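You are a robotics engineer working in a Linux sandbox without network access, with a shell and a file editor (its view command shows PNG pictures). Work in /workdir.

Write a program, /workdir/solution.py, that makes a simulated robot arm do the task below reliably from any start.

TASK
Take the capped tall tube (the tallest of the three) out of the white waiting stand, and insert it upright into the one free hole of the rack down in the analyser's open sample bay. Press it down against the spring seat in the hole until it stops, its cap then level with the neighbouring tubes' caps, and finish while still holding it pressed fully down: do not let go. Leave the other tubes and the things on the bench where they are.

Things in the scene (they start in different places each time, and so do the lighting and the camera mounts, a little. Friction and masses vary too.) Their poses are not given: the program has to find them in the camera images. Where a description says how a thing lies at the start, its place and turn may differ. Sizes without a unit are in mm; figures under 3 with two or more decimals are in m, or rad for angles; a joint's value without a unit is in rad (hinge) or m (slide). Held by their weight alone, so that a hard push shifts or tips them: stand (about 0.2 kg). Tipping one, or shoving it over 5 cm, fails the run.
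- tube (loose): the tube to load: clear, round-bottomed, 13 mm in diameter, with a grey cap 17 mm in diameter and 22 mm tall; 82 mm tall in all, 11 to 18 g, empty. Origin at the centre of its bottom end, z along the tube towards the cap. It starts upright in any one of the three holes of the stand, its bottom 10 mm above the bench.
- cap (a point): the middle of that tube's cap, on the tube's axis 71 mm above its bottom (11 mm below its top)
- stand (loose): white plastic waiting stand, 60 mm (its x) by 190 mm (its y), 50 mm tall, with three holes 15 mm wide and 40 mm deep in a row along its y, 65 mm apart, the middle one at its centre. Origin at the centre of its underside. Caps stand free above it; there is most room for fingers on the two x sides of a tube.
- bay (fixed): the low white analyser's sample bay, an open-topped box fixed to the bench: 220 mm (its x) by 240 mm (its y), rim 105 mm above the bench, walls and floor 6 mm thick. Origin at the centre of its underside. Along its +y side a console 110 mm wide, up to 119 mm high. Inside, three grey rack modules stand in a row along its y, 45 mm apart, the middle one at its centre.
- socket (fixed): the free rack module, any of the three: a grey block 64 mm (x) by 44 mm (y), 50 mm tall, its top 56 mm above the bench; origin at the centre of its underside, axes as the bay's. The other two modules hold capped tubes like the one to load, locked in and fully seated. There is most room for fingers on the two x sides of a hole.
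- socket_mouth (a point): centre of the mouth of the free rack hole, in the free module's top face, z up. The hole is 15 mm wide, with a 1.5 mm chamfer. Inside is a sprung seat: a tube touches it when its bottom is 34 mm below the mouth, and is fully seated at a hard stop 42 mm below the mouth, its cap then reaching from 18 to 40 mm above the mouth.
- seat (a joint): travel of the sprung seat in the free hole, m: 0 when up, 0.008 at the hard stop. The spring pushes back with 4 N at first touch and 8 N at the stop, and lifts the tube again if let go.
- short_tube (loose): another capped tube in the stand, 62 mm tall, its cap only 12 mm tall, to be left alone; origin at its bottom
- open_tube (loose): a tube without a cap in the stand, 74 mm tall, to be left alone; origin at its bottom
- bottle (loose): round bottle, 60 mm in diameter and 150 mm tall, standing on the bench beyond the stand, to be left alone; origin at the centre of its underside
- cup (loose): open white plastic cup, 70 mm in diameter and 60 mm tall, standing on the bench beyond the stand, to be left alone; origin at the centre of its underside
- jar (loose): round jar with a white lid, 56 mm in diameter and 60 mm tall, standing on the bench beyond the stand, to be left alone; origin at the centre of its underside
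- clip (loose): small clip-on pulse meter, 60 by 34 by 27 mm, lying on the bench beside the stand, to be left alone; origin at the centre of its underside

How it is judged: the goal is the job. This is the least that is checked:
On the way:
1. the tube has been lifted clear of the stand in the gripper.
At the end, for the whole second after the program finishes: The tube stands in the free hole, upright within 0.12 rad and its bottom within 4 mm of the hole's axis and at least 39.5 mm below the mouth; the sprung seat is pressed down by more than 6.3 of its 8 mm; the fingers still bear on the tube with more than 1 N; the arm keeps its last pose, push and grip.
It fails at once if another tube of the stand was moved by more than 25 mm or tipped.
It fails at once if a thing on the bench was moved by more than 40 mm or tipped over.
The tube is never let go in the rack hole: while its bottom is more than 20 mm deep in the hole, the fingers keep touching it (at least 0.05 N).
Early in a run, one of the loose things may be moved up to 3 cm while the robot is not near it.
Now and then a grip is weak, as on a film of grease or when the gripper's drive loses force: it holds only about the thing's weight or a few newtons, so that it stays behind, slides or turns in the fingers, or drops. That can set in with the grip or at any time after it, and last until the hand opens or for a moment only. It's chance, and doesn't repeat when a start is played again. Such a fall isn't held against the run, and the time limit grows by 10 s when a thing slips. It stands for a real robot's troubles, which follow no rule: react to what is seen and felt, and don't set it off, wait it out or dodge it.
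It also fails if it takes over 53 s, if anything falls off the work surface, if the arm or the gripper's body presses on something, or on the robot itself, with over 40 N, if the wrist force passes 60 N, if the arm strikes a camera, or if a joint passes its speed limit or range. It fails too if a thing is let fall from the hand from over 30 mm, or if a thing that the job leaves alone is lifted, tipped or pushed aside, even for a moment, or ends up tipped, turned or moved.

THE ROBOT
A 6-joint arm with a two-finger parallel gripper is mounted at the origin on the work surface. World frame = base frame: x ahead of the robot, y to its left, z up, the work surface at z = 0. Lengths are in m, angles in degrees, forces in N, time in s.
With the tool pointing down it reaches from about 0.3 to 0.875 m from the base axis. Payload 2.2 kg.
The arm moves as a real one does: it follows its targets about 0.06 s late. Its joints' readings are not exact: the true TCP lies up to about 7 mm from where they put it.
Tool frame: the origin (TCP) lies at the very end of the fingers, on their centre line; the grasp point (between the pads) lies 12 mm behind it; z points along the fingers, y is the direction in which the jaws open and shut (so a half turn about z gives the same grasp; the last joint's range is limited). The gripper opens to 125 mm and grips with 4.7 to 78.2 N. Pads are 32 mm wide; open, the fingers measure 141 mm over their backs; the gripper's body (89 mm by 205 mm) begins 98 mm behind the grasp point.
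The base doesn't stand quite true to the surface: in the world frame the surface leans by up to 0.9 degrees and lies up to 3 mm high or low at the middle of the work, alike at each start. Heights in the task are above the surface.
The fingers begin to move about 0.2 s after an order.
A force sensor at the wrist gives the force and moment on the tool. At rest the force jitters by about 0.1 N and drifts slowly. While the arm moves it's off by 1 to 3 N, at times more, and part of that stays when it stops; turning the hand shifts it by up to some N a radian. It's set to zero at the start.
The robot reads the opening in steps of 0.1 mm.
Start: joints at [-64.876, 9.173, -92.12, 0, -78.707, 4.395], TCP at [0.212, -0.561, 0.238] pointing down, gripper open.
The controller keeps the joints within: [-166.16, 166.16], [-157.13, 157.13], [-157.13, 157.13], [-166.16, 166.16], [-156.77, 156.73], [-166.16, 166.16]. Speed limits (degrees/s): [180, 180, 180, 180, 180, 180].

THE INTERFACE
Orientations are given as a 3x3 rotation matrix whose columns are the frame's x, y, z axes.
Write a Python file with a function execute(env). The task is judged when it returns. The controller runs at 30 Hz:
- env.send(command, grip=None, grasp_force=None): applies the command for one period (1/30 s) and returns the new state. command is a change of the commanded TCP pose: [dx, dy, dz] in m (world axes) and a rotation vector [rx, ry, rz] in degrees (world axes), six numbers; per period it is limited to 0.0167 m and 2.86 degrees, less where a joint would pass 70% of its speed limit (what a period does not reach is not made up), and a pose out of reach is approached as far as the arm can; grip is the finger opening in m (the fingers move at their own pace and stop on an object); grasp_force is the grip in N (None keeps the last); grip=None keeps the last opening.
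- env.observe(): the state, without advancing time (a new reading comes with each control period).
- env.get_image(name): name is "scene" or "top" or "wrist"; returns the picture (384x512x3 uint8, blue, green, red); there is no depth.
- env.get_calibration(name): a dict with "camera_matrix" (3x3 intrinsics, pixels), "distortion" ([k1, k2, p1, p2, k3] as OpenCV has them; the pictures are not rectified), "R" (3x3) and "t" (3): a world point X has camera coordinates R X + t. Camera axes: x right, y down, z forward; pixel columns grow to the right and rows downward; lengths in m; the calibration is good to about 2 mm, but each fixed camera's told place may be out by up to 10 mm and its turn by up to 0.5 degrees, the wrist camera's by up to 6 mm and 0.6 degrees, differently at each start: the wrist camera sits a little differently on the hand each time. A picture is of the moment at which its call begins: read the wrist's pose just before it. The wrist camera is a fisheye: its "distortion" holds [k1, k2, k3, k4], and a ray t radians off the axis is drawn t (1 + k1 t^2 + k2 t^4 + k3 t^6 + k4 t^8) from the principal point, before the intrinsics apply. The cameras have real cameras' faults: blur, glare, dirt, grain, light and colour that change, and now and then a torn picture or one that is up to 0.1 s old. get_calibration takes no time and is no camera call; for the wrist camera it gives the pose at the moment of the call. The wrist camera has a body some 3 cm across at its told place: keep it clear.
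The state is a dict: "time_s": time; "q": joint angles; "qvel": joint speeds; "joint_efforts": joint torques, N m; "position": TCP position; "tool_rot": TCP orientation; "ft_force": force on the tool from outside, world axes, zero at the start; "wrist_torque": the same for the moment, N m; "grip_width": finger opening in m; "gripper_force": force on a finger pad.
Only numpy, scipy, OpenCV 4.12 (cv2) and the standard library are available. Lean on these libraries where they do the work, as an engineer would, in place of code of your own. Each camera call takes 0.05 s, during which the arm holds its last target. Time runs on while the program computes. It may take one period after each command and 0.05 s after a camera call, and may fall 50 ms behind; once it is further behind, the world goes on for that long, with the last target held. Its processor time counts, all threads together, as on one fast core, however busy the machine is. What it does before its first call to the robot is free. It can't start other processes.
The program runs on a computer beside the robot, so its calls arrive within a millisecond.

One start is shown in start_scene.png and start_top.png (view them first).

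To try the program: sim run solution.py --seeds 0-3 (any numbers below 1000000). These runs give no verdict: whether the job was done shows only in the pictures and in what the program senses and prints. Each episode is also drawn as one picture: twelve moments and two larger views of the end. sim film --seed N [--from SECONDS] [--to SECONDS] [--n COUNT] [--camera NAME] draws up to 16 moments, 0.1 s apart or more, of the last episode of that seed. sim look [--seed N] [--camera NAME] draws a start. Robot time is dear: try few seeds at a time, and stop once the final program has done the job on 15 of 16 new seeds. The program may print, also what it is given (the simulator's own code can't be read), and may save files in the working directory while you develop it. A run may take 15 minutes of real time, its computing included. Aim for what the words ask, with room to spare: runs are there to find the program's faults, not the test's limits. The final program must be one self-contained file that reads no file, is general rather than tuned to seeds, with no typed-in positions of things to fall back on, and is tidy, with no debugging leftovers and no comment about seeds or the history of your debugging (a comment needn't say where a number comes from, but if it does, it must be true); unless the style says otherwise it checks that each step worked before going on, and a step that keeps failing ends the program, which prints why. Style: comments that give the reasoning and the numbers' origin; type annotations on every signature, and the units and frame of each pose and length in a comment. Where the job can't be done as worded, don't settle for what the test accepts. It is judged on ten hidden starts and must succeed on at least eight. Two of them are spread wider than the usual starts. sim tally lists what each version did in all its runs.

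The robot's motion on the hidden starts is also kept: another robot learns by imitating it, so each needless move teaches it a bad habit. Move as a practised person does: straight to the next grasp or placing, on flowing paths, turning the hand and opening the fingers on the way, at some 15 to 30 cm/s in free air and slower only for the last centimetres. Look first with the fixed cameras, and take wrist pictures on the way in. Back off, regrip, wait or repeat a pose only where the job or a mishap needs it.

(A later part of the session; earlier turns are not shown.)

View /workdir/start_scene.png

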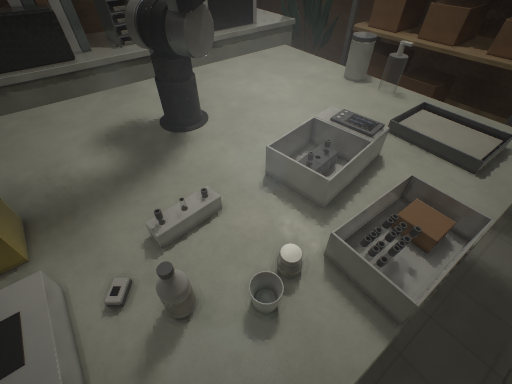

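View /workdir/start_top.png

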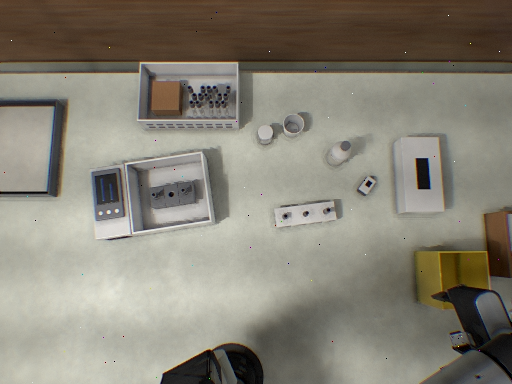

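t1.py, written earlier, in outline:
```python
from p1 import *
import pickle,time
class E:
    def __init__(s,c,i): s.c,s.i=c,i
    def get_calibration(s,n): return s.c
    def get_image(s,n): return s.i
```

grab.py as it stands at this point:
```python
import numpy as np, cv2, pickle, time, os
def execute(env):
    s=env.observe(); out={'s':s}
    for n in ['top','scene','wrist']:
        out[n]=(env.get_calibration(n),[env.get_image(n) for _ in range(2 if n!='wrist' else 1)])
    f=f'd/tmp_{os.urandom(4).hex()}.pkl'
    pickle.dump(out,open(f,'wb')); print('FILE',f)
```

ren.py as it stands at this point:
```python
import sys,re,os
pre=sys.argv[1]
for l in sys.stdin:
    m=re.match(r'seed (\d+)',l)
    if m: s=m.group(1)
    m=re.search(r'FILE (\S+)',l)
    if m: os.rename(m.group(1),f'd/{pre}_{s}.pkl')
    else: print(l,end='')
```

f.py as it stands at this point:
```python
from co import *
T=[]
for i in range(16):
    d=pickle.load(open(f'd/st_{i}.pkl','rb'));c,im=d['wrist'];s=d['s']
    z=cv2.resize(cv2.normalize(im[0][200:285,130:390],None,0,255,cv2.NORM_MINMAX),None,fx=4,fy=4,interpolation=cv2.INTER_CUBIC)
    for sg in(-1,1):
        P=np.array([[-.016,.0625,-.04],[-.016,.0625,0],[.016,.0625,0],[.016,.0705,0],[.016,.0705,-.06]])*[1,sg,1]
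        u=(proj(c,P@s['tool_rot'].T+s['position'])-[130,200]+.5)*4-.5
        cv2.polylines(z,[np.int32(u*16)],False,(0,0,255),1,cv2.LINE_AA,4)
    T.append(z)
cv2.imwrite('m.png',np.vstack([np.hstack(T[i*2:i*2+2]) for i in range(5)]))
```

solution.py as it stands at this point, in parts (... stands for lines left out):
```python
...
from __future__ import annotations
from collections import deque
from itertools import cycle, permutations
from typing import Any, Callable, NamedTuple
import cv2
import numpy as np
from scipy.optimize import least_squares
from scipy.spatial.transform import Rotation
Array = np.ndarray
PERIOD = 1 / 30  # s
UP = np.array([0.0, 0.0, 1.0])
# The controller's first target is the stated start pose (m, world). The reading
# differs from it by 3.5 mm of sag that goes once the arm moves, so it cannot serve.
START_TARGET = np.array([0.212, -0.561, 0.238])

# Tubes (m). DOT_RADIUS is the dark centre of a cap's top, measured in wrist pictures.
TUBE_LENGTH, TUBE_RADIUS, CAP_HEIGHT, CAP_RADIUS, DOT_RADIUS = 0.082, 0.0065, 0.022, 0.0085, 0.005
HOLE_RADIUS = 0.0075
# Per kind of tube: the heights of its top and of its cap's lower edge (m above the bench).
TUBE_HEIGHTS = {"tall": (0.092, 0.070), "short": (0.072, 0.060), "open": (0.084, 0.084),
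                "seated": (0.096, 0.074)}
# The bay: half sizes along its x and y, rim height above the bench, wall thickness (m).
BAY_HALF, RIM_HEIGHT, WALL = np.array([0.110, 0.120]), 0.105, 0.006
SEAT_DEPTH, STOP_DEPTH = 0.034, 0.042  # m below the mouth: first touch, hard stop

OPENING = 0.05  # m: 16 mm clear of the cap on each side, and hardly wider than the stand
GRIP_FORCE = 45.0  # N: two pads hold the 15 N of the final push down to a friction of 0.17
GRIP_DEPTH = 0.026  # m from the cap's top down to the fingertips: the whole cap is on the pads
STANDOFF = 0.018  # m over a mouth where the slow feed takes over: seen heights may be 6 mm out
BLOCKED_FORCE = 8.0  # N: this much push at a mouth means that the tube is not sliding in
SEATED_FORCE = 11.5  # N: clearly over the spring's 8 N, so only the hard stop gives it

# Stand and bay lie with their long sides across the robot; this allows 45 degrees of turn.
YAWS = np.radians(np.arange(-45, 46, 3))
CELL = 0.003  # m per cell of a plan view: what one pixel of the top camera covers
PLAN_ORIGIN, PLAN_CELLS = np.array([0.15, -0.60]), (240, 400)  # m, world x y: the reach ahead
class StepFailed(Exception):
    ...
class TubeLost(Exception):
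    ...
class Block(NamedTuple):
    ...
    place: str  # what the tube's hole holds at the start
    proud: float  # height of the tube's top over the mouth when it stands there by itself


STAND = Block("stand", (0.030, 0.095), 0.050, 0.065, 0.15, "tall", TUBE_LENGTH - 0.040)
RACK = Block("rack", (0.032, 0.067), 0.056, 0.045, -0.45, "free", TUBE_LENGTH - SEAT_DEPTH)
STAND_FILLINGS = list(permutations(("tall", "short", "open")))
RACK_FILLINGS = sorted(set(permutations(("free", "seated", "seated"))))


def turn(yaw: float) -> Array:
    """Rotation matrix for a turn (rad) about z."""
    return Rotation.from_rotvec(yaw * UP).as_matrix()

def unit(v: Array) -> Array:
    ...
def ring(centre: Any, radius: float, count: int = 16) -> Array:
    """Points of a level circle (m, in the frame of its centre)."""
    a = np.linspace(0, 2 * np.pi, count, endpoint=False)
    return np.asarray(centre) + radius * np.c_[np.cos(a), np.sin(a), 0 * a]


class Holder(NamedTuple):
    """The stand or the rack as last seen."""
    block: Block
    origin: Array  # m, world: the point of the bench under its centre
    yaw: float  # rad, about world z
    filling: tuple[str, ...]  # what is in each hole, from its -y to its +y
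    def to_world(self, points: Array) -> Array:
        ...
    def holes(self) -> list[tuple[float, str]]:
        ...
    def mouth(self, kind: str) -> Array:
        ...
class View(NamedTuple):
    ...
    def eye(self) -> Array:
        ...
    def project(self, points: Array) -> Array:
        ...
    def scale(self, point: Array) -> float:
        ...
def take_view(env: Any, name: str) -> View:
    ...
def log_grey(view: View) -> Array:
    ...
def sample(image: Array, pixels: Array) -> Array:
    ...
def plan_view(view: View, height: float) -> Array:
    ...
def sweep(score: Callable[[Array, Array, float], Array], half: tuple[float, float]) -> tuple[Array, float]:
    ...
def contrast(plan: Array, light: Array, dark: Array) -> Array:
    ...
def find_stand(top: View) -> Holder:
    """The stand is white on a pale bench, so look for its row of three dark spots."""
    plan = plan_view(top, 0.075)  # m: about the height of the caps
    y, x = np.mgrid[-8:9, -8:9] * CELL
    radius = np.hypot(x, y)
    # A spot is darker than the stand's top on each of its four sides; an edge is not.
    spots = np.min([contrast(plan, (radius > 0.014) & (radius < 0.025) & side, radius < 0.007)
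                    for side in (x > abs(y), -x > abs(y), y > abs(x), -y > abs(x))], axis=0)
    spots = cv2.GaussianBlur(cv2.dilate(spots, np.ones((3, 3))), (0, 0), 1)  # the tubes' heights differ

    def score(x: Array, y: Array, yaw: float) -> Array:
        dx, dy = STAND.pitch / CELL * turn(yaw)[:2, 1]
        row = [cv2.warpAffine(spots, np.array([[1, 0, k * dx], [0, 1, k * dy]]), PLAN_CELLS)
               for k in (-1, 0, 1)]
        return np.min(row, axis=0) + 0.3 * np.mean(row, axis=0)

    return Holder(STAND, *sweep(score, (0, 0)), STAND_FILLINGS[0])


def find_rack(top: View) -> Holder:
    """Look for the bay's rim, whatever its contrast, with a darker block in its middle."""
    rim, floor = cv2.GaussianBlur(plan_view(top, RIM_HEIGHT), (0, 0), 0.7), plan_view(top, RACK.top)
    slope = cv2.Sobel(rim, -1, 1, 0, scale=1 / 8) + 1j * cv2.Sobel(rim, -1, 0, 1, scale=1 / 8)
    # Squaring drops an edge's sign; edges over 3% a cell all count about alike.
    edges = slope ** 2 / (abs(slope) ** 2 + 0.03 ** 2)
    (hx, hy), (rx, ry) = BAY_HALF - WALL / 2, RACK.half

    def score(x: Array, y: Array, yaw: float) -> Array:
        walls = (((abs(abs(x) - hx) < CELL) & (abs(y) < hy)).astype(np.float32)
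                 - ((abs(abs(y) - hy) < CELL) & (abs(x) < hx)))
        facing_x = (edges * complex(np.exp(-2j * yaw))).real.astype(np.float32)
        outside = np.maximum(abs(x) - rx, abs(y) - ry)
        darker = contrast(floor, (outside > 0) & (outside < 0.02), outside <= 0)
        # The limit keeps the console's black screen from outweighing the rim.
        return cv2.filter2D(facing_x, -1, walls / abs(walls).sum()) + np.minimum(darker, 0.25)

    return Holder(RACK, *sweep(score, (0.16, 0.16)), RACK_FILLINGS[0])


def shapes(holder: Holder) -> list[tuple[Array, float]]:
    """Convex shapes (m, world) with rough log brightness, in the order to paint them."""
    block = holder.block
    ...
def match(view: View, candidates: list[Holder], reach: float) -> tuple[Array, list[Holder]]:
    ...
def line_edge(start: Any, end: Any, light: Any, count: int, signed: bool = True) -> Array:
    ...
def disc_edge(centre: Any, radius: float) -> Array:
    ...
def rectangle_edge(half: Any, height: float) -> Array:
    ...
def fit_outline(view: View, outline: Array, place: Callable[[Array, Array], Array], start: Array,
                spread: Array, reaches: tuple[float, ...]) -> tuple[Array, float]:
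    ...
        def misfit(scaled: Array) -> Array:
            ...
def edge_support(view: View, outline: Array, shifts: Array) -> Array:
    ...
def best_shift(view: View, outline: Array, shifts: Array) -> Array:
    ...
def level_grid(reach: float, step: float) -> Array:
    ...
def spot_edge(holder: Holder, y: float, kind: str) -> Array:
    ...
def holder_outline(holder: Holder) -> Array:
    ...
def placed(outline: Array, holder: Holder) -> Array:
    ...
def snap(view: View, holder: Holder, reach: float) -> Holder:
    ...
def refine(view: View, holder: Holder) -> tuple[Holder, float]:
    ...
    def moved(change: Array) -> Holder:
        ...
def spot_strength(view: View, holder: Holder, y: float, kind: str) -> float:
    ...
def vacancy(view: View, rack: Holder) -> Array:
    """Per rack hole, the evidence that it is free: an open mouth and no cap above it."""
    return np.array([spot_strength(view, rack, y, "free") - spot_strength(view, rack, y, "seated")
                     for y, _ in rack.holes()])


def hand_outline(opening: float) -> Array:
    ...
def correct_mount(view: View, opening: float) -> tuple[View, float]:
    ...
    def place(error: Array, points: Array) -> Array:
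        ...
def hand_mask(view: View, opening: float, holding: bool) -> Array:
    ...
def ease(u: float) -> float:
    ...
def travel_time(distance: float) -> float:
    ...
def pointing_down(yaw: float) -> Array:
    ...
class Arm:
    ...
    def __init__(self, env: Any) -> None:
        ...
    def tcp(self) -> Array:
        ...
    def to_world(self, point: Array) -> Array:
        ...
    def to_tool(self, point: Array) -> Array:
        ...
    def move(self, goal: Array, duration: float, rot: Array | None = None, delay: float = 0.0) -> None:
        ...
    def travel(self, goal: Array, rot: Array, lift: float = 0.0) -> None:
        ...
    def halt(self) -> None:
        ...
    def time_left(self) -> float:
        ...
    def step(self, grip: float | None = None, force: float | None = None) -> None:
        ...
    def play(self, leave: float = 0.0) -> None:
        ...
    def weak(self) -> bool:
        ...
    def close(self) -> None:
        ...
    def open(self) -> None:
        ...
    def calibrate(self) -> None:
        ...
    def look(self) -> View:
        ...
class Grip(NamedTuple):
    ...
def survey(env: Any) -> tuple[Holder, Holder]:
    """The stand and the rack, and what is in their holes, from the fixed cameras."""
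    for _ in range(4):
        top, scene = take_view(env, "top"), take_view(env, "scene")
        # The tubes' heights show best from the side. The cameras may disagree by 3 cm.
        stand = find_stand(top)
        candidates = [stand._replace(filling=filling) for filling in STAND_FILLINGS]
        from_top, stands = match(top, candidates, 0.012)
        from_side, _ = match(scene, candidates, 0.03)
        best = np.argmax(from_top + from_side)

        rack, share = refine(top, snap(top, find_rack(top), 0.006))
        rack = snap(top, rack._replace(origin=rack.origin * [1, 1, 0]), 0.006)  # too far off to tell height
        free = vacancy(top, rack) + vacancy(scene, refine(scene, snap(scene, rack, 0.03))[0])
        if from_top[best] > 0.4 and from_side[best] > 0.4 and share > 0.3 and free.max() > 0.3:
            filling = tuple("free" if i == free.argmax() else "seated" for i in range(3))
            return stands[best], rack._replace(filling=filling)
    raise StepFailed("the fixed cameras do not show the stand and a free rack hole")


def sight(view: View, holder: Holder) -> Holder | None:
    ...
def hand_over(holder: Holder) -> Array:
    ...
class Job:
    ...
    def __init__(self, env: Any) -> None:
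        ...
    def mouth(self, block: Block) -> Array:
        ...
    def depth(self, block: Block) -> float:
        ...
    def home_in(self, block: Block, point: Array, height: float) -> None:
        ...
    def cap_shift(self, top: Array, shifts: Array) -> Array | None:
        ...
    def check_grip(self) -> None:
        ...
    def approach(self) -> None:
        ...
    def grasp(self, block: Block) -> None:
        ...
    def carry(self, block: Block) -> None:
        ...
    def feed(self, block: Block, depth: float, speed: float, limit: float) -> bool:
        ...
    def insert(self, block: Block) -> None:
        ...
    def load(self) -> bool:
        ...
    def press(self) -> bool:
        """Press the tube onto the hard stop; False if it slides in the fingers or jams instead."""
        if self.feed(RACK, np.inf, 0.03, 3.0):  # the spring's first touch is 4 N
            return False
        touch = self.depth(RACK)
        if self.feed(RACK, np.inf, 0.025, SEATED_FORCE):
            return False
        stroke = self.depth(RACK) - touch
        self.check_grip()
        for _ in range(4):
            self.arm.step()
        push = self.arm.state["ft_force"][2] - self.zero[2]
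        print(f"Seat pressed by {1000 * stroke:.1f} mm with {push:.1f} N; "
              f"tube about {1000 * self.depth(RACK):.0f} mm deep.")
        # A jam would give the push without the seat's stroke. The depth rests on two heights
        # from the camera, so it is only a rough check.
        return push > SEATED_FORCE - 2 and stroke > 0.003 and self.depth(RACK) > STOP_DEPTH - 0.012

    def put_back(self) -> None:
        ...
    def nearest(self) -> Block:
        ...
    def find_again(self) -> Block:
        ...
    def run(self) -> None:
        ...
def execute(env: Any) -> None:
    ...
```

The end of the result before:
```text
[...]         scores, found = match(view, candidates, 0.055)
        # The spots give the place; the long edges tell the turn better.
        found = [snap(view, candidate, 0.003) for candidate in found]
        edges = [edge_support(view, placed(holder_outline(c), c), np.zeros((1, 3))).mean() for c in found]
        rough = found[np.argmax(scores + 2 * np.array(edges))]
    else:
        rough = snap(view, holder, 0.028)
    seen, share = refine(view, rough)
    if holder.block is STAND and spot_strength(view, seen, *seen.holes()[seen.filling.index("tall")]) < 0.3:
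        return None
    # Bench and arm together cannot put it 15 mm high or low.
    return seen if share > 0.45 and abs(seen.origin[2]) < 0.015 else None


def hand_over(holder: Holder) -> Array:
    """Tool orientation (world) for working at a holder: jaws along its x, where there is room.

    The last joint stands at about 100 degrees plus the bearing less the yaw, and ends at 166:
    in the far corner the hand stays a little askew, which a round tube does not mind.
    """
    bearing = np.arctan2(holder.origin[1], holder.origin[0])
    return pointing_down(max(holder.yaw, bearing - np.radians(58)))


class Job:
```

```bash
cd /workdir; python3 - <<'E'
def sub(s,a,b):
    assert a in s,a
    return s.replace(a,b)
s=open('p1.py').read()
s=sub(s,"TUBE_RADIUS, CAP_HEIGHT, CAP_RADIUS, DOT_RADIUS = 0.082, 0.0065, 0.022, ","TUBE_RADIUS, CAP_RADIUS, DOT_RADIUS = 0.082, 0.0065, ")
s=sub(s,"the 15 N of the final push down to a friction of 0.17","the 13 N of the final push down to a friction of 0.15")
open('p1.py','w').write(s)
s=open('p3.py').read()
s=sub(s,'''    for _ in range(4):
        top, scene''','''    # A clear picture puts the tall tube's hole some 0.2 ahead; a close call gets another look.
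    for lead_needed in (0.1, 0.06, 0.03, 0.01):
        top, scene''')
s=sub(s,'''        best = np.argmax(from_top + from_side)
''','''        scores = from_top + from_side
        best = scores.argmax()
        tall_hole = np.array([filling.index("tall") for filling in STAND_FILLINGS])
        lead = scores[best] - scores[tall_hole != tall_hole[best]].max()
''')
s=sub(s,"if from_top[best] > 0.4 and from_side[best] > 0.4 and share","if min(from_top[best], from_side[best]) > 0.35 and lead > lead_needed and share")
open('p3.py','w').write(s)
E
cat p1.py p2.py p3.py | grep -v 'print("#' > solution.py
for s in $(seq 500 563); do sim look --seed $s --camera top; done | awk '{print $2}' > looks.txt
cat > t6.py <<'E'
from t1 import V,pickle
from solution import *
c=pickle.load(open('d/st_0.pkl','rb'))['top'][0];T=[];A=[]
for f in open('looks.txt').read().split():
    im=cv2.imread(f);top=V(c,im);st=find_stand(top);a,_=match(top,[st._replace(filling=k) for k in STAND_FILLINGS],.012)
    rk,sh=refine(top,snap(top,find_rack(top),.006));v=vacancy(top,rk)
    A.append([*st.origin[:2],np.degrees(st.yaw),a.max(),*rk.origin[:2],np.degrees(rk.yaw),sh,v.max(),np.sort(v)[1]])
    for y,_ in st.holes(): cv2.circle(im,np.int32(top.project(st.to_world(np.array([0,y,.075])))),7,(0,0,255),2)
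    cv2.circle(im,np.int32(top.project(rk.to_world(np.array([0,rk.holes()[v.argmax()][0],.056])))),7,(0,255,0),2)
    T.append(cv2.resize(im[100:300,30:430],(250,125),interpolation=3))
print(np.min(A,0),np.max(A,0),sep='\n');cv2.imwrite('m.png',np.vstack([np.hstack(T[i:i+8]) for i in range(0,64,8)]))
E
python3 t6.py
```

View /workdir/m.png

```text
[  0.37  -0.39 -21.     0.62   0.4    0.05 -17.43   0.43  -0.    -0.9 ]
[ 0.67 -0.09 21.    0.86  0.65  0.32 14.85  0.8   0.92 -0.3 ]
```

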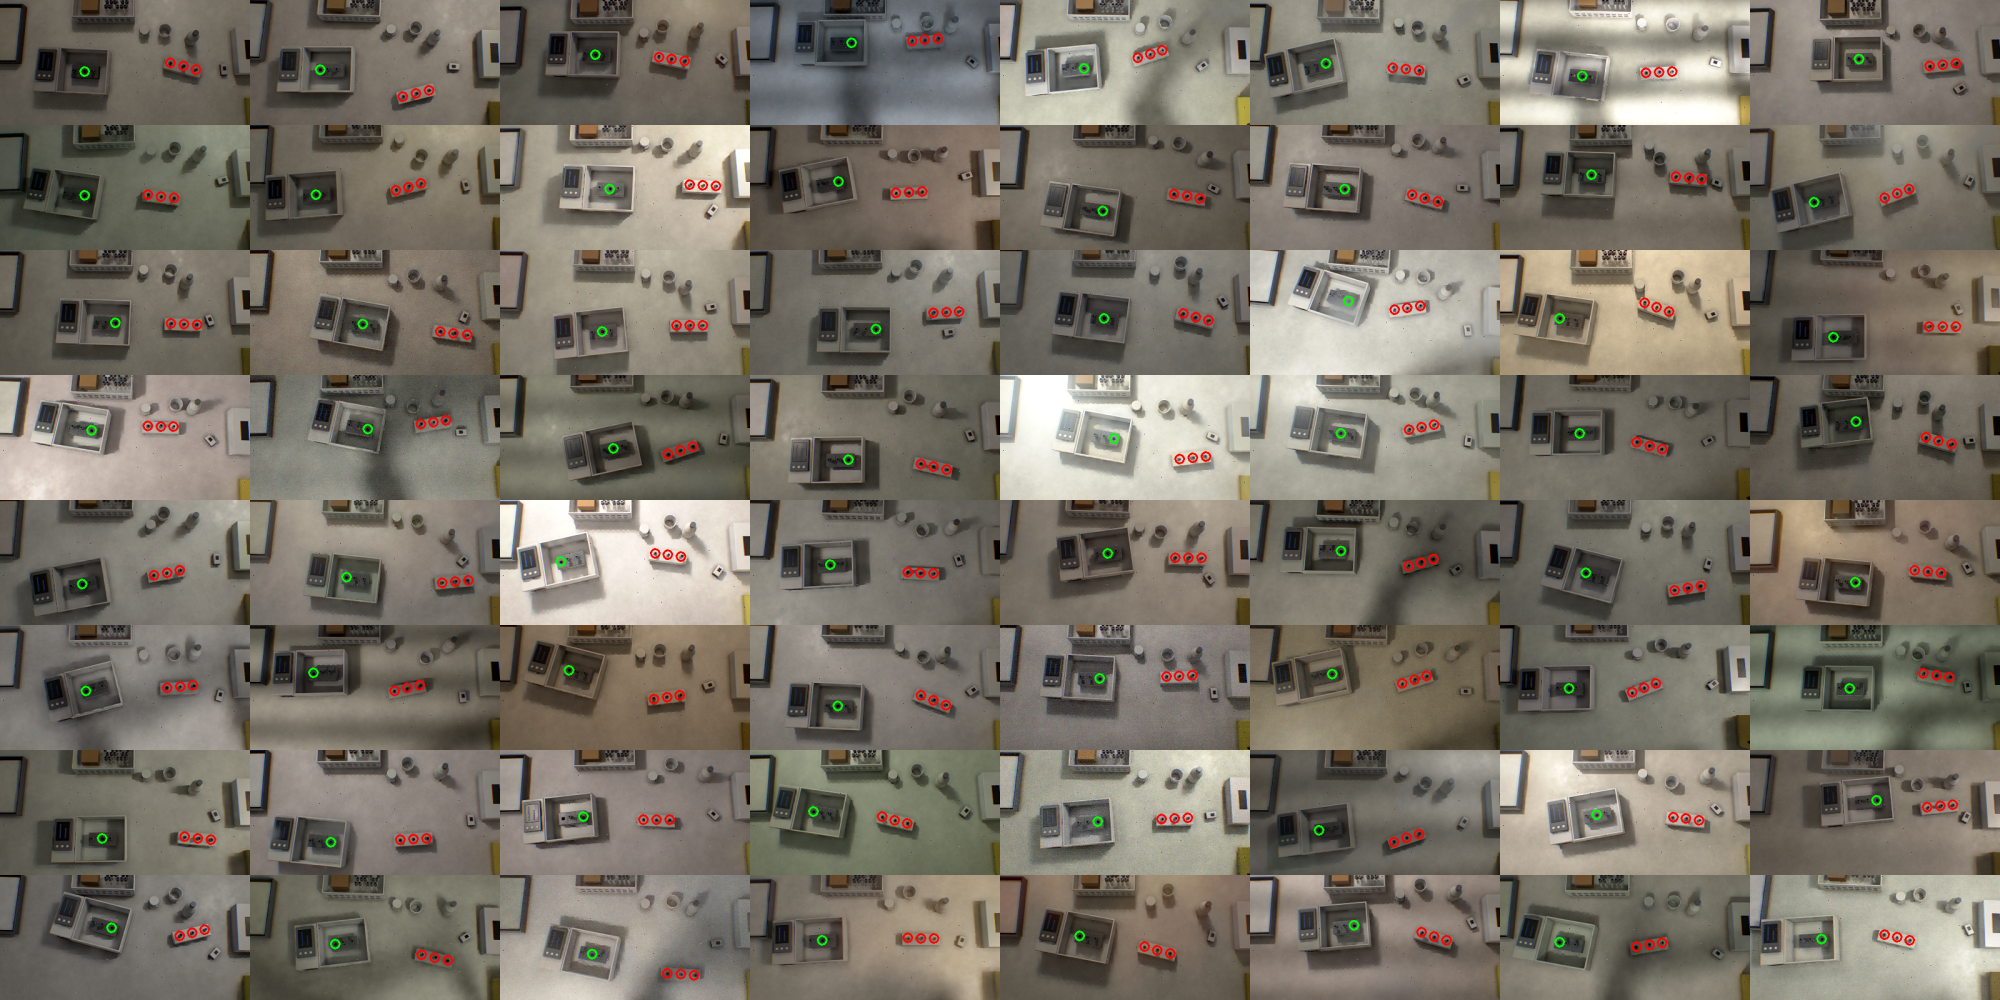

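```bash
cd /workdir; cat > t7.py <<'E'
from t1 import V,pickle
from solution import *
c=pickle.load(open('d/st_0.pkl','rb'))['top'][0];A=[]
for i,f in enumerate(open('looks.txt').read().split()):
    im=cv2.imread(f);top=V(c,im);rk,sh=refine(top,snap(top,find_rack(top),.006));v=vacancy(top,rk)
    A.append((np.diff(np.sort(v))[1]-(i==50)*9,500+i,v,cv2.resize(cv2.normalize(cv2.getRectSubPix(im,(64,48),tuple(top.project(rk.origin+.056*UP))),None,0,255,32),None,fx=5,fy=5,interpolation=2)))
A.sort(key=lambda a:a[0])
for a in A[:6]: print(a[1:3])
cv2.imwrite('m.png',np.hstack([a[3] for a in A[:6]]))
E
python3 t7.py
```

View /workdir/m.png

```text
(550, array([ 0.42, -0.67, -0.89]))
(526, array([-0.72,  0.15, -0.42]))
(533, array([-0.38, -0.55,  0.2 ]))
(519, array([-0.  , -0.7 , -0.64]))
(516, array([ 0.23, -0.73, -0.47]))
(527, array([ 0.35, -0.48, -0.77]))
```

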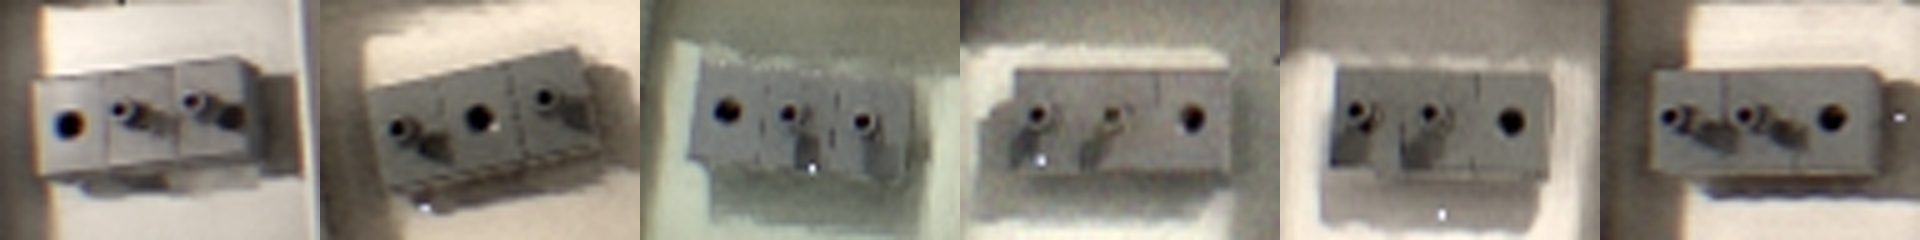

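```bash
cd /workdir; for s in 550 519 526; do sim run grab.py --seeds $s | python3 ren.py st >/dev/null; done; cat > t8.py <<'E'
from t1 import V,pickle
from solution import *
for i in [550,519,526]+list(range(16)):
    d=pickle.load(open(f'd/st_{i}.pkl','rb'));top,sc=(V(d[n][0],d[n][1][0]) for n in('top','scene'))
    h=find_rack(top)._replace(filling=());g,sh=refine(top,snap(top,h,.006));k=refine(sc,snap(sc,g,.03))[0];F=RACK_FILLINGS[0]
    print(i,(g.origin-h.origin)*1e3,vacancy(top,g._replace(filling=F)),vacancy(sc,k._replace(filling=F)),match(top,[g._replace(filling=f) for f in RACK_FILLINGS],.018)[0])
c=pickle.load(open('d/st_0.pkl','rb'))['top'][0]
for i,f in enumerate(open('looks.txt').read().split()):
    top=V(c,cv2.imread(f));h=find_rack(top)._replace(filling=());g,sh=refine(top,snap(top,h,.006));v=vacancy(top,g._replace(filling=F))
    a,m=match(top,[g._replace(filling=f,origin=h.origin) for f in RACK_FILLINGS],.018)
    own=np.array([sum(spot_strength(top,r,*o) for o in r.holes()) for r in m])
    if i==50 or not v.argmax()==a.argmax()==own.argmax() or np.diff(np.sort(own+3*a))[1]<1: print(500+i,(g.origin-h.origin)*1e3,(m[a.argmax()].origin-h.origin)*1e3,v,a,own)
E
python3 t8.py
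```

```text
550 [ 6.54  5.94 -5.45] [-0.85 -0.25  0.92] [-0.03  0.1   0.76] [0.43 0.32 0.47]
519 [ 1.89 -4.83 -2.27] [-0.02 -0.69 -0.66] [ 0.67 -0.78 -0.78] [0.52 0.34 0.28]
526 [1.47 3.16 0.46] [-0.67  0.14 -0.41] [-0.4   0.56 -0.31] [0.36 0.57 0.34]
0 [-3.31  2.95  5.31] [-0.67 -0.25  0.36] [ 0.05 -0.1   0.78] [0.24 0.28 0.37]
1 [-2.1   1.76 -0.33] [-0.73  0.89 -0.42] [-0.2   0.72  0.05] [0.26 0.59 0.25]
2 [4.13 1.65 3.75] [-0.66  0.91 -0.22] [-0.3   0.81 -0.11] [0.33 0.49 0.29]
3 [4.25 3.24 2.6 ] [ 0.56 -0.27 -0.63] [ 0.78 -0.17 -0.2 ] [0.57 0.26 0.28]
4 [-0.2   2.99 -9.52] [-0.89 -0.9   0.84] [-0.74 -0.71  0.8 ] [0.3  0.3  0.68]
5 [ 2.56  5.96 -3.01] [ 0.59 -0.3  -0.42] [ 0.85 -0.07 -0.06] [0.31 0.16 0.22]
6 [-1.17  2.47 -0.61] [ 0.87 -0.9  -0.89] [ 0.79 -0.44 -0.29] [0.62 0.24 0.25]
7 [ 6.35  3.84 -4.38] [-0.33 -0.35  0.91] [-0.56 -0.35  0.67] [0.22 0.2  0.57]
8 [-3.95 -4.75  6.63] [-0.89 -0.9   0.9 ] [-0.57 -0.32  0.5 ] [0.26 0.23 0.66]
9 [2.68 3.93 3.02] [ 0.85 -0.8  -0.82] [ 0.88 -0.04  0.03] [0.4  0.22 0.2 ]
10 [-2.14  5.12 -4.7 ] [-0.9   0.6  -0.89] [0.01 0.64 0.01] [0.32 0.68 0.27]
11 [-4.91  0.8  -2.62] [-0.72  0.73 -0.7 ] [-0.76  0.78 -0.71] [0.37 0.7  0.31]
12 [ 2.53 -4.26  5.38] [-0.9  -0.9   0.88] [-0.71 -0.7   0.59] [0.25 0.24 0.64]
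13 [ 1.59  0.26 12.78] [-0.64 -0.81  0.86] [-0.22 -0.03  0.82] [0.44 0.43 0.53]
14 [ 1.19 -3.96  3.58] [-0.89  0.68 -0.82] [-0.81  0.65 -0.79] [0.3  0.5  0.25]
15 [ 3.42 -2.44  4.75] [-0.89 -0.89  0.91] [-0.56 -0.7   0.69] [0.27 0.27 0.65]
550 [  7.65  10.66 -19.7 ] [3.17 3.36 0.  ] [-0.84 -0.24  0.92] [0.43 0.32 0.46] [2.46 1.28 2.66]
```

```bash
cd /workdir; python3 - <<'E'
s=open('p3.py').read()
a=s.index("        rack, share = refine(top");b=s.index('    raise StepFailed("the fixed cameras')
s=s[:a]+'''        # The rack is fitted by its bare outline, so that no guess at the free hole can bias it.
        rack, share = refine(top, snap(top, find_rack(top), 0.006))
        free = vacancy(top, rack) + vacancy(scene, refine(scene, snap(scene, rack, 0.03))[0])
        rack = rack._replace(origin=rack.origin * [1, 1, 0])  # the top camera is too far off to tell height
        likeness, racks = match(top, [rack._replace(filling=filling) for filling in RACK_FILLINGS], 0.015)
        free += 2 * likeness  # correlations differ less than spot strengths do

        stand_clear = min(from_top[best], from_side[best]) > 0.35 and lead > lead_needed
        rack_clear = share > 0.3 and free.max() - np.median(free) > 0.4
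        if stand_clear and rack_clear:
            return stands[best], racks[free.argmax()]
'''+s[b:]
open('p3.py','w').write(s)
s=open('p1.py').read()
s=s.replace("(0.16, 0.16)), RACK_FILLINGS[0])","(0.16, 0.16)), ())").replace("(0, 0)), STAND_FILLINGS[0])","(0, 0)), ())")
s=s.replace("for y, _ in rack.holes()])","for y in (-RACK.pitch, 0, RACK.pitch)])")
s=s.replace("from its -y to its +y","from its -y to its +y; empty if not yet known")
s=s.replace('sorted(set(permutations(("free", "seated", "seated"))))','[tuple("free" if i == free else "seated" for i in range(3)) for free in range(3)]')
open('p1.py','w').write(s)
E
cat p1.py p2.py p3.py | grep -v 'print("#' > solution.py; sim run solution.py --seeds 550; sim run solution.py --seeds 1000-1007
```

```text
seed 550: ran (12.72 s, 0.37 s of it while the program computed)
  peaks (forces smoothed over 0.04 s; joint_speed as a share of its limit): {'wrist_N': 12.36, 'joint_speed': 0.26}
  printed:
    Seat pressed by 8.0 mm with 12.8 N; tube about 42 mm deep.
    Done: holding the tube on the hard stop.
seed 550 drawn, picture: /workdir/pics/film_53_550.png
1 run
seed 1000: ran (11.7 s, 0.32 s of it while the program computed)
  peaks (forces smoothed over 0.04 s; joint_speed as a share of its limit): {'wrist_N': 12.14, 'joint_speed': 0.25}
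  printed:
    Seat pressed by 8.0 mm with 12.1 N; tube about 42 mm deep.
    Done: holding the tube on the hard stop.
seed 1001: ran (10.98 s, 0.3 s of it while the program computed)
  peaks (forces smoothed over 0.04 s; joint_speed as a share of its limit): {'wrist_N': 12.14, 'joint_speed': 0.32}
  printed:
    Seat pressed by 8.0 mm with 12.4 N; tube about 41 mm deep.
    Done: holding the tube on the hard stop.
seed 1002: ran (10.95 s, 0.3 s of it while the program computed)
  peaks (forces smoothed over 0.04 s; joint_speed as a share of its limit): {'wrist_N': 13.03, 'joint_speed': 0.24}
  printed:
    Seat pressed by 7.7 mm with 13.0 N; tube about 41 mm deep.
    Done: holding the tube on the hard stop.
seed 1003: ran (12.27 s, 0.3 s of it while the program computed)
  peaks (forces smoothed over 0.04 s; joint_speed as a share of its limit): {'wrist_N': 12.58, 'joint_speed': 0.22}
  printed:
    Seat pressed by 8.2 mm with 12.8 N; tube about 42 mm deep.
    Done: holding the tube on the hard stop.
seed 1004: ran (11.34 s, 0.33 s of it while the program computed)
  peaks (forces smoothed over 0.04 s; joint_speed as a share of its limit): {'wrist_N': 12.63, 'joint_speed': 0.24}
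  printed:
    Seat pressed by 7.6 mm with 12.7 N; tube about 42 mm deep.
    Done: holding the tube on the hard stop.
seed 1005: ran (11.51 s, 0.29 s of it while the program computed)
  peaks (forces smoothed over 0.04 s; joint_speed as a share of its limit): {'wrist_N': 12.24, 'joint_speed': 0.31}
  printed:
    Seat pressed by 7.9 mm with 12.5 N; tube about 42 mm deep.
    Done: holding the tube on the hard stop.
seed 1006: ran (11.97 s, 0.32 s of it while the program computed)
  peaks (forces smoothed over 0.04 s; joint_speed as a share of its limit): {'wrist_N': 12.51, 'joint_speed': 0.24}
  printed:
    Seat pressed by 7.6 mm with 12.6 N; tube about 43 mm deep.
    Done: holding the tube on the hard stop.
seed 1007: ran (11.49 s, 0.31 s of it while the program computed)
  peaks (forces smoothed over 0.04 s; joint_speed as a share of its limit): {'wrist_N': 12.08, 'joint_speed': 0.29}
  printed:
    Seat pressed by 7.8 mm with 12.2 N; tube about 42 mm deep.
    Done: holding the tube on the hard stop.
seed 1000 drawn, picture: /workdir/pics/film_61_1000.png
seed 1001 drawn, picture: /workdir/pics/film_61_1001.png
seed 1002 drawn, picture: /workdir/pics/film_61_1002.png
seed 1003 drawn, picture: /workdir/pics/film_61_1003.png
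seed 1004 drawn, picture: /workdir/pics/film_61_1004.png
seed 1005 drawn, picture: /workdir/pics/film_61_1005.png
seed 1006 drawn, picture: /workdir/pics/film_61_1006.png
seed 1007 drawn, picture: /workdir/pics/film_61_1007.png
8 run
```

```bash
cd /workdir; sim run solution.py --seeds 1008-1015 | grep -v -e printed -e drawn; sim tally; python3 -c "
import cv2,glob,numpy as np
T=[cv2.resize(cv2.normalize(cv2.imread(glob.glob(f'pics/film_*_{s}.png')[0])[830:960,240:380],None,0,255,32),None,fx=3,fy=3,interpolation=2) for s in range(1000,1016)]
cv2.imwrite('m.png',np.vstack([np.hstack(T[i:i+4]) for i in range(0,16,4)]))"; sim film --seed 1003 --from 8 --n 6 --camera scene; grep -n -i -e seed -e 'print(' -e 'open(' solution.py
```

View /workdir/m.png

View /workdir/pics/film_61_1003.png

```text
seed 1008: ran (11.75 s, 0.32 s of it while the program computed)
  peaks (forces smoothed over 0.04 s; joint_speed as a share of its limit): {'wrist_N': 12.25, 'joint_speed': 0.25}
    Seat pressed by 8.0 mm with 12.5 N; tube about 47 mm deep.
    Done: holding the tube on the hard stop.
seed 1009: ran (11.49 s, 0.34 s of it while the program computed)
  peaks (forces smoothed over 0.04 s; joint_speed as a share of its limit): {'wrist_N': 12.24, 'joint_speed': 0.23}
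    Seat pressed by 8.3 mm with 12.7 N; tube about 41 mm deep.
    Done: holding the tube on the hard stop.
seed 1010: ran (11.6 s, 0.32 s of it while the program computed)
  peaks (forces smoothed over 0.04 s; joint_speed as a share of its limit): {'wrist_N': 12.5, 'joint_speed': 0.31}
    Seat pressed by 8.2 mm with 12.6 N; tube about 42 mm deep.
    Done: holding the tube on the hard stop.
seed 1011: ran (13.39 s, 0.33 s of it while the program computed)
  peaks (forces smoothed over 0.04 s; joint_speed as a share of its limit): {'wrist_N': 12.2, 'joint_speed': 0.22}
    The grip does not hold; gripping anew in the stand.
    Seat pressed by 8.2 mm with 12.6 N; tube about 42 mm deep.
    Done: holding the tube on the hard stop.
seed 1012: ran (12.67 s, 0.31 s of it while the program computed)
  peaks (forces smoothed over 0.04 s; joint_speed as a share of its limit): {'wrist_N': 13.41, 'joint_speed': 0.28}
    The grip does not hold; gripping anew in the stand.
    Seat pressed by 7.6 mm with 13.2 N; tube about 44 mm deep.
    Done: holding the tube on the hard stop.
seed 1013: ran (11.19 s, 0.31 s of it while the program computed)
  peaks (forces smoothed over 0.04 s; joint_speed as a share of its limit): {'wrist_N': 12.42, 'joint_speed': 0.22}
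    Seat pressed by 8.1 mm with 12.8 N; tube about 34 mm deep.
    Done: holding the tube on the hard stop.
seed 1014: ran (11.12 s, 0.31 s of it while the program computed)
  peaks (forces smoothed over 0.04 s; joint_speed as a share of its limit): {'wrist_N': 12.57, 'joint_speed': 0.25}
    Seat pressed by 7.8 mm with 12.8 N; tube about 41 mm deep.
    Done: holding the tube on the hard stop.
seed 1015: ran (11.99 s, 0.31 s of it while the program computed)
  peaks (forces smoothed over 0.04 s; joint_speed as a share of its limit): {'wrist_N': 12.08, 'joint_speed': 0.27}
    Seat pressed by 8.2 mm with 12.5 N; tube about 42 mm deep.
    Done: holding the tube on the hard stop.
8 run
versions 1-4: 25 runs
version 5, dev.py: 6 runs, on seeds 3-8; peak wrist force 13 N, highest fall 0 mm, largest shift of a thing to be left alone 2 mm
version 6, dev.py: 4 runs, on seeds 20-23; peak wrist force 3 N, highest fall 117 mm, largest shift of a thing to be left alone 3 mm
version 7, dev.py: 8 runs, on seeds 5-12; peak wrist force 13 N, highest fall 0 mm, largest shift of a thing to be left alone 3 mm
version 8, dev.py: 1 runs, on seeds 13; peak wrist force 13 N, highest fall 0 mm, largest shift of a thing to be left alone 5 mm
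version 9, dev.py: 1 runs, on seeds 1; peak wrist force 12 N, highest fall 0 mm, largest shift of a thing to be left alone 3 mm
version 10, dev.py: 2 runs, on seeds 14-15; peak wrist force 14 N, highest fall 0 mm, largest shift of a thing to be left alone 3 mm
version 11, dev.py: 1 runs, on seeds 0; peak wrist force 12 N, highest fall 11 mm, largest shift of a thing to be left alone 3 mm
version 12, dev.py: 1 runs, on seeds 2; peak wrist force 12 N, highest fall 0 mm, largest shift of a thing to be left alone 3 mm
version 13, dev.py: 1 runs, on seeds 4; peak wrist force 12 N, highest fall 9 mm, largest shift of a thing to be left alone 2 mm
version 14, dev.py: 1 runs, on seeds 3; peak wrist force 14 N, highest fall 0 mm, largest shift of a thing to be left alone 2 mm
version 15, dev.py: 1 runs, on seeds 4; peak wrist force 12 N, highest fall 27 mm, largest shift of a thing to be left alone 2 mm
version 16, solution.py as it stands: 17 runs, on seeds 550,1000-1015; peak wrist force 13 N, highest fall 4 mm, largest shift of a thing to be left alone 4 mm
picture: /workdir/pics/part_0_1003.png
580:    def open(self) -> None:
802:            print("The tube is blocked; backing off.")
839:        print(f"Seat pressed by {1000 * stroke:.1f} mm with {push:.1f} N; "
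858:        arm.open()
868:        arm.open()
885:                    print("Done: holding the tube on the hard stop.")
887:                print("The grip does not hold; gripping anew in the stand.")
891:                print("The tube has left the fingers; looking for it.")
901:        print(f"Stopped: {failure}.")
```

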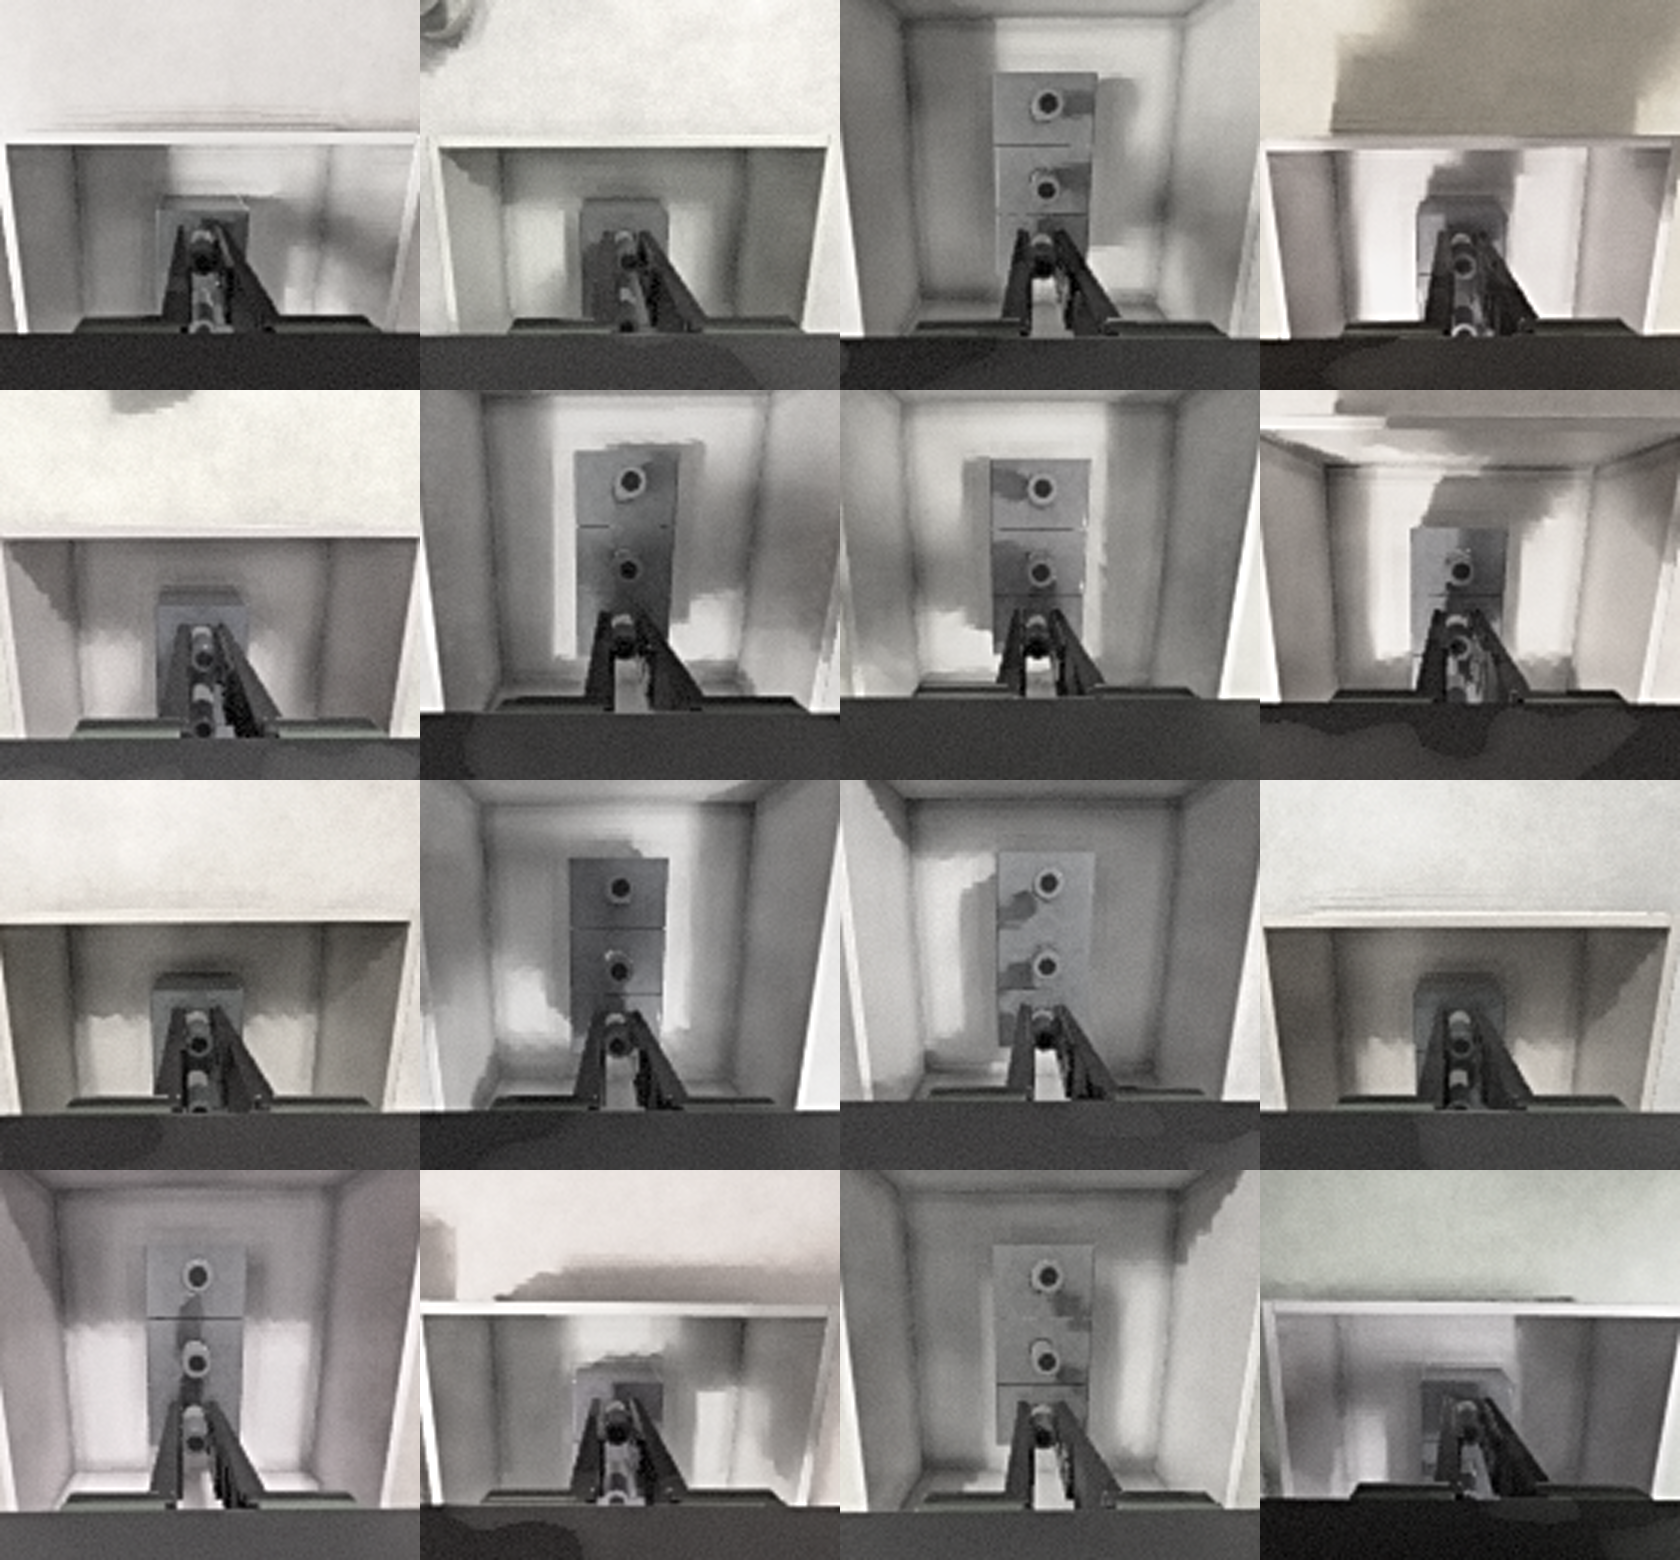

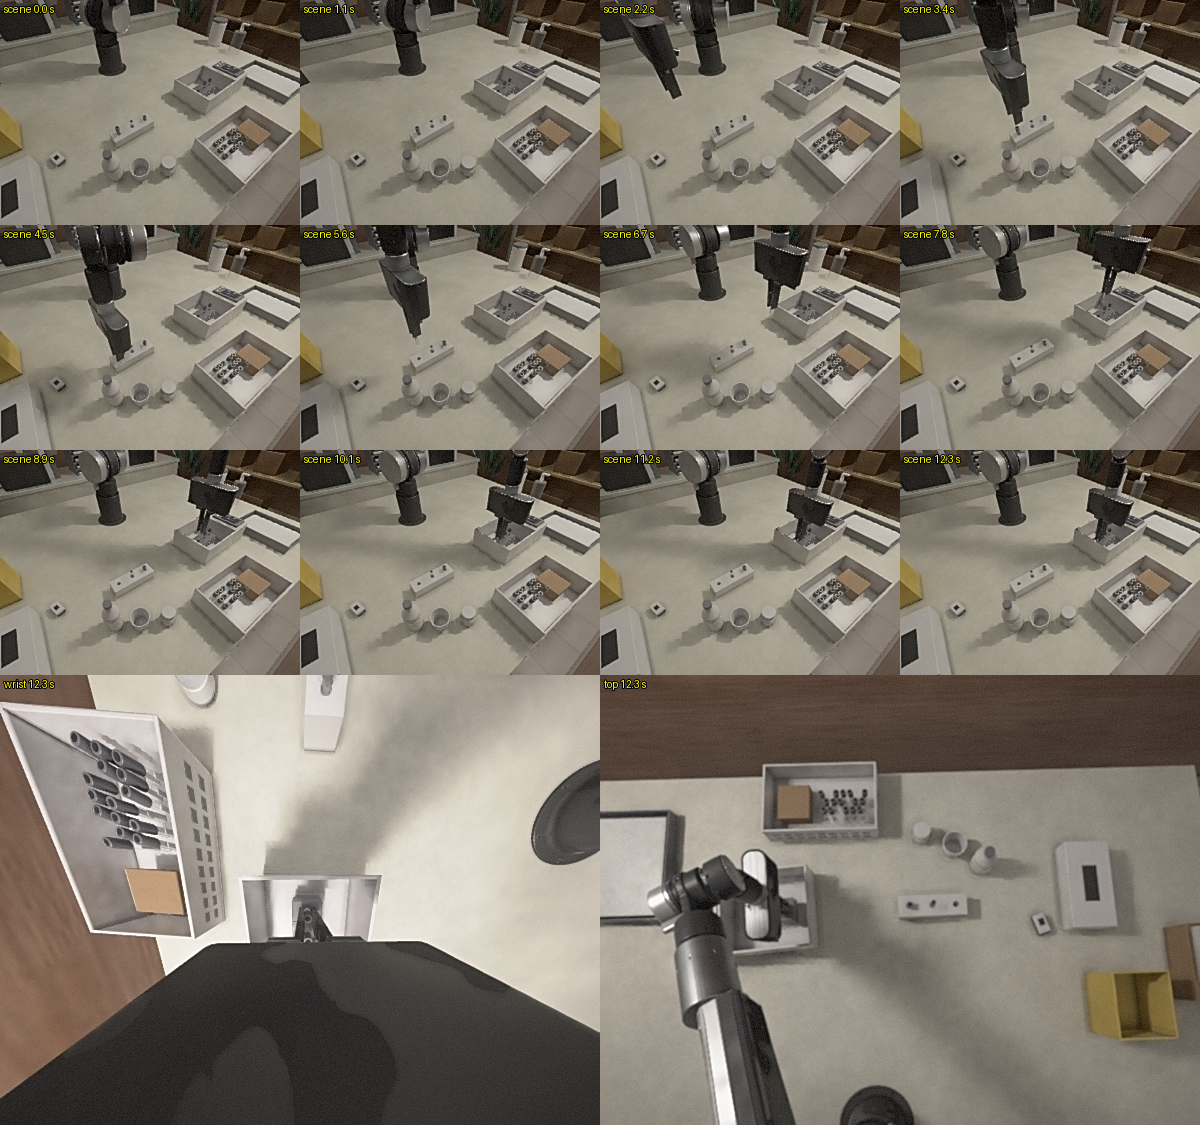

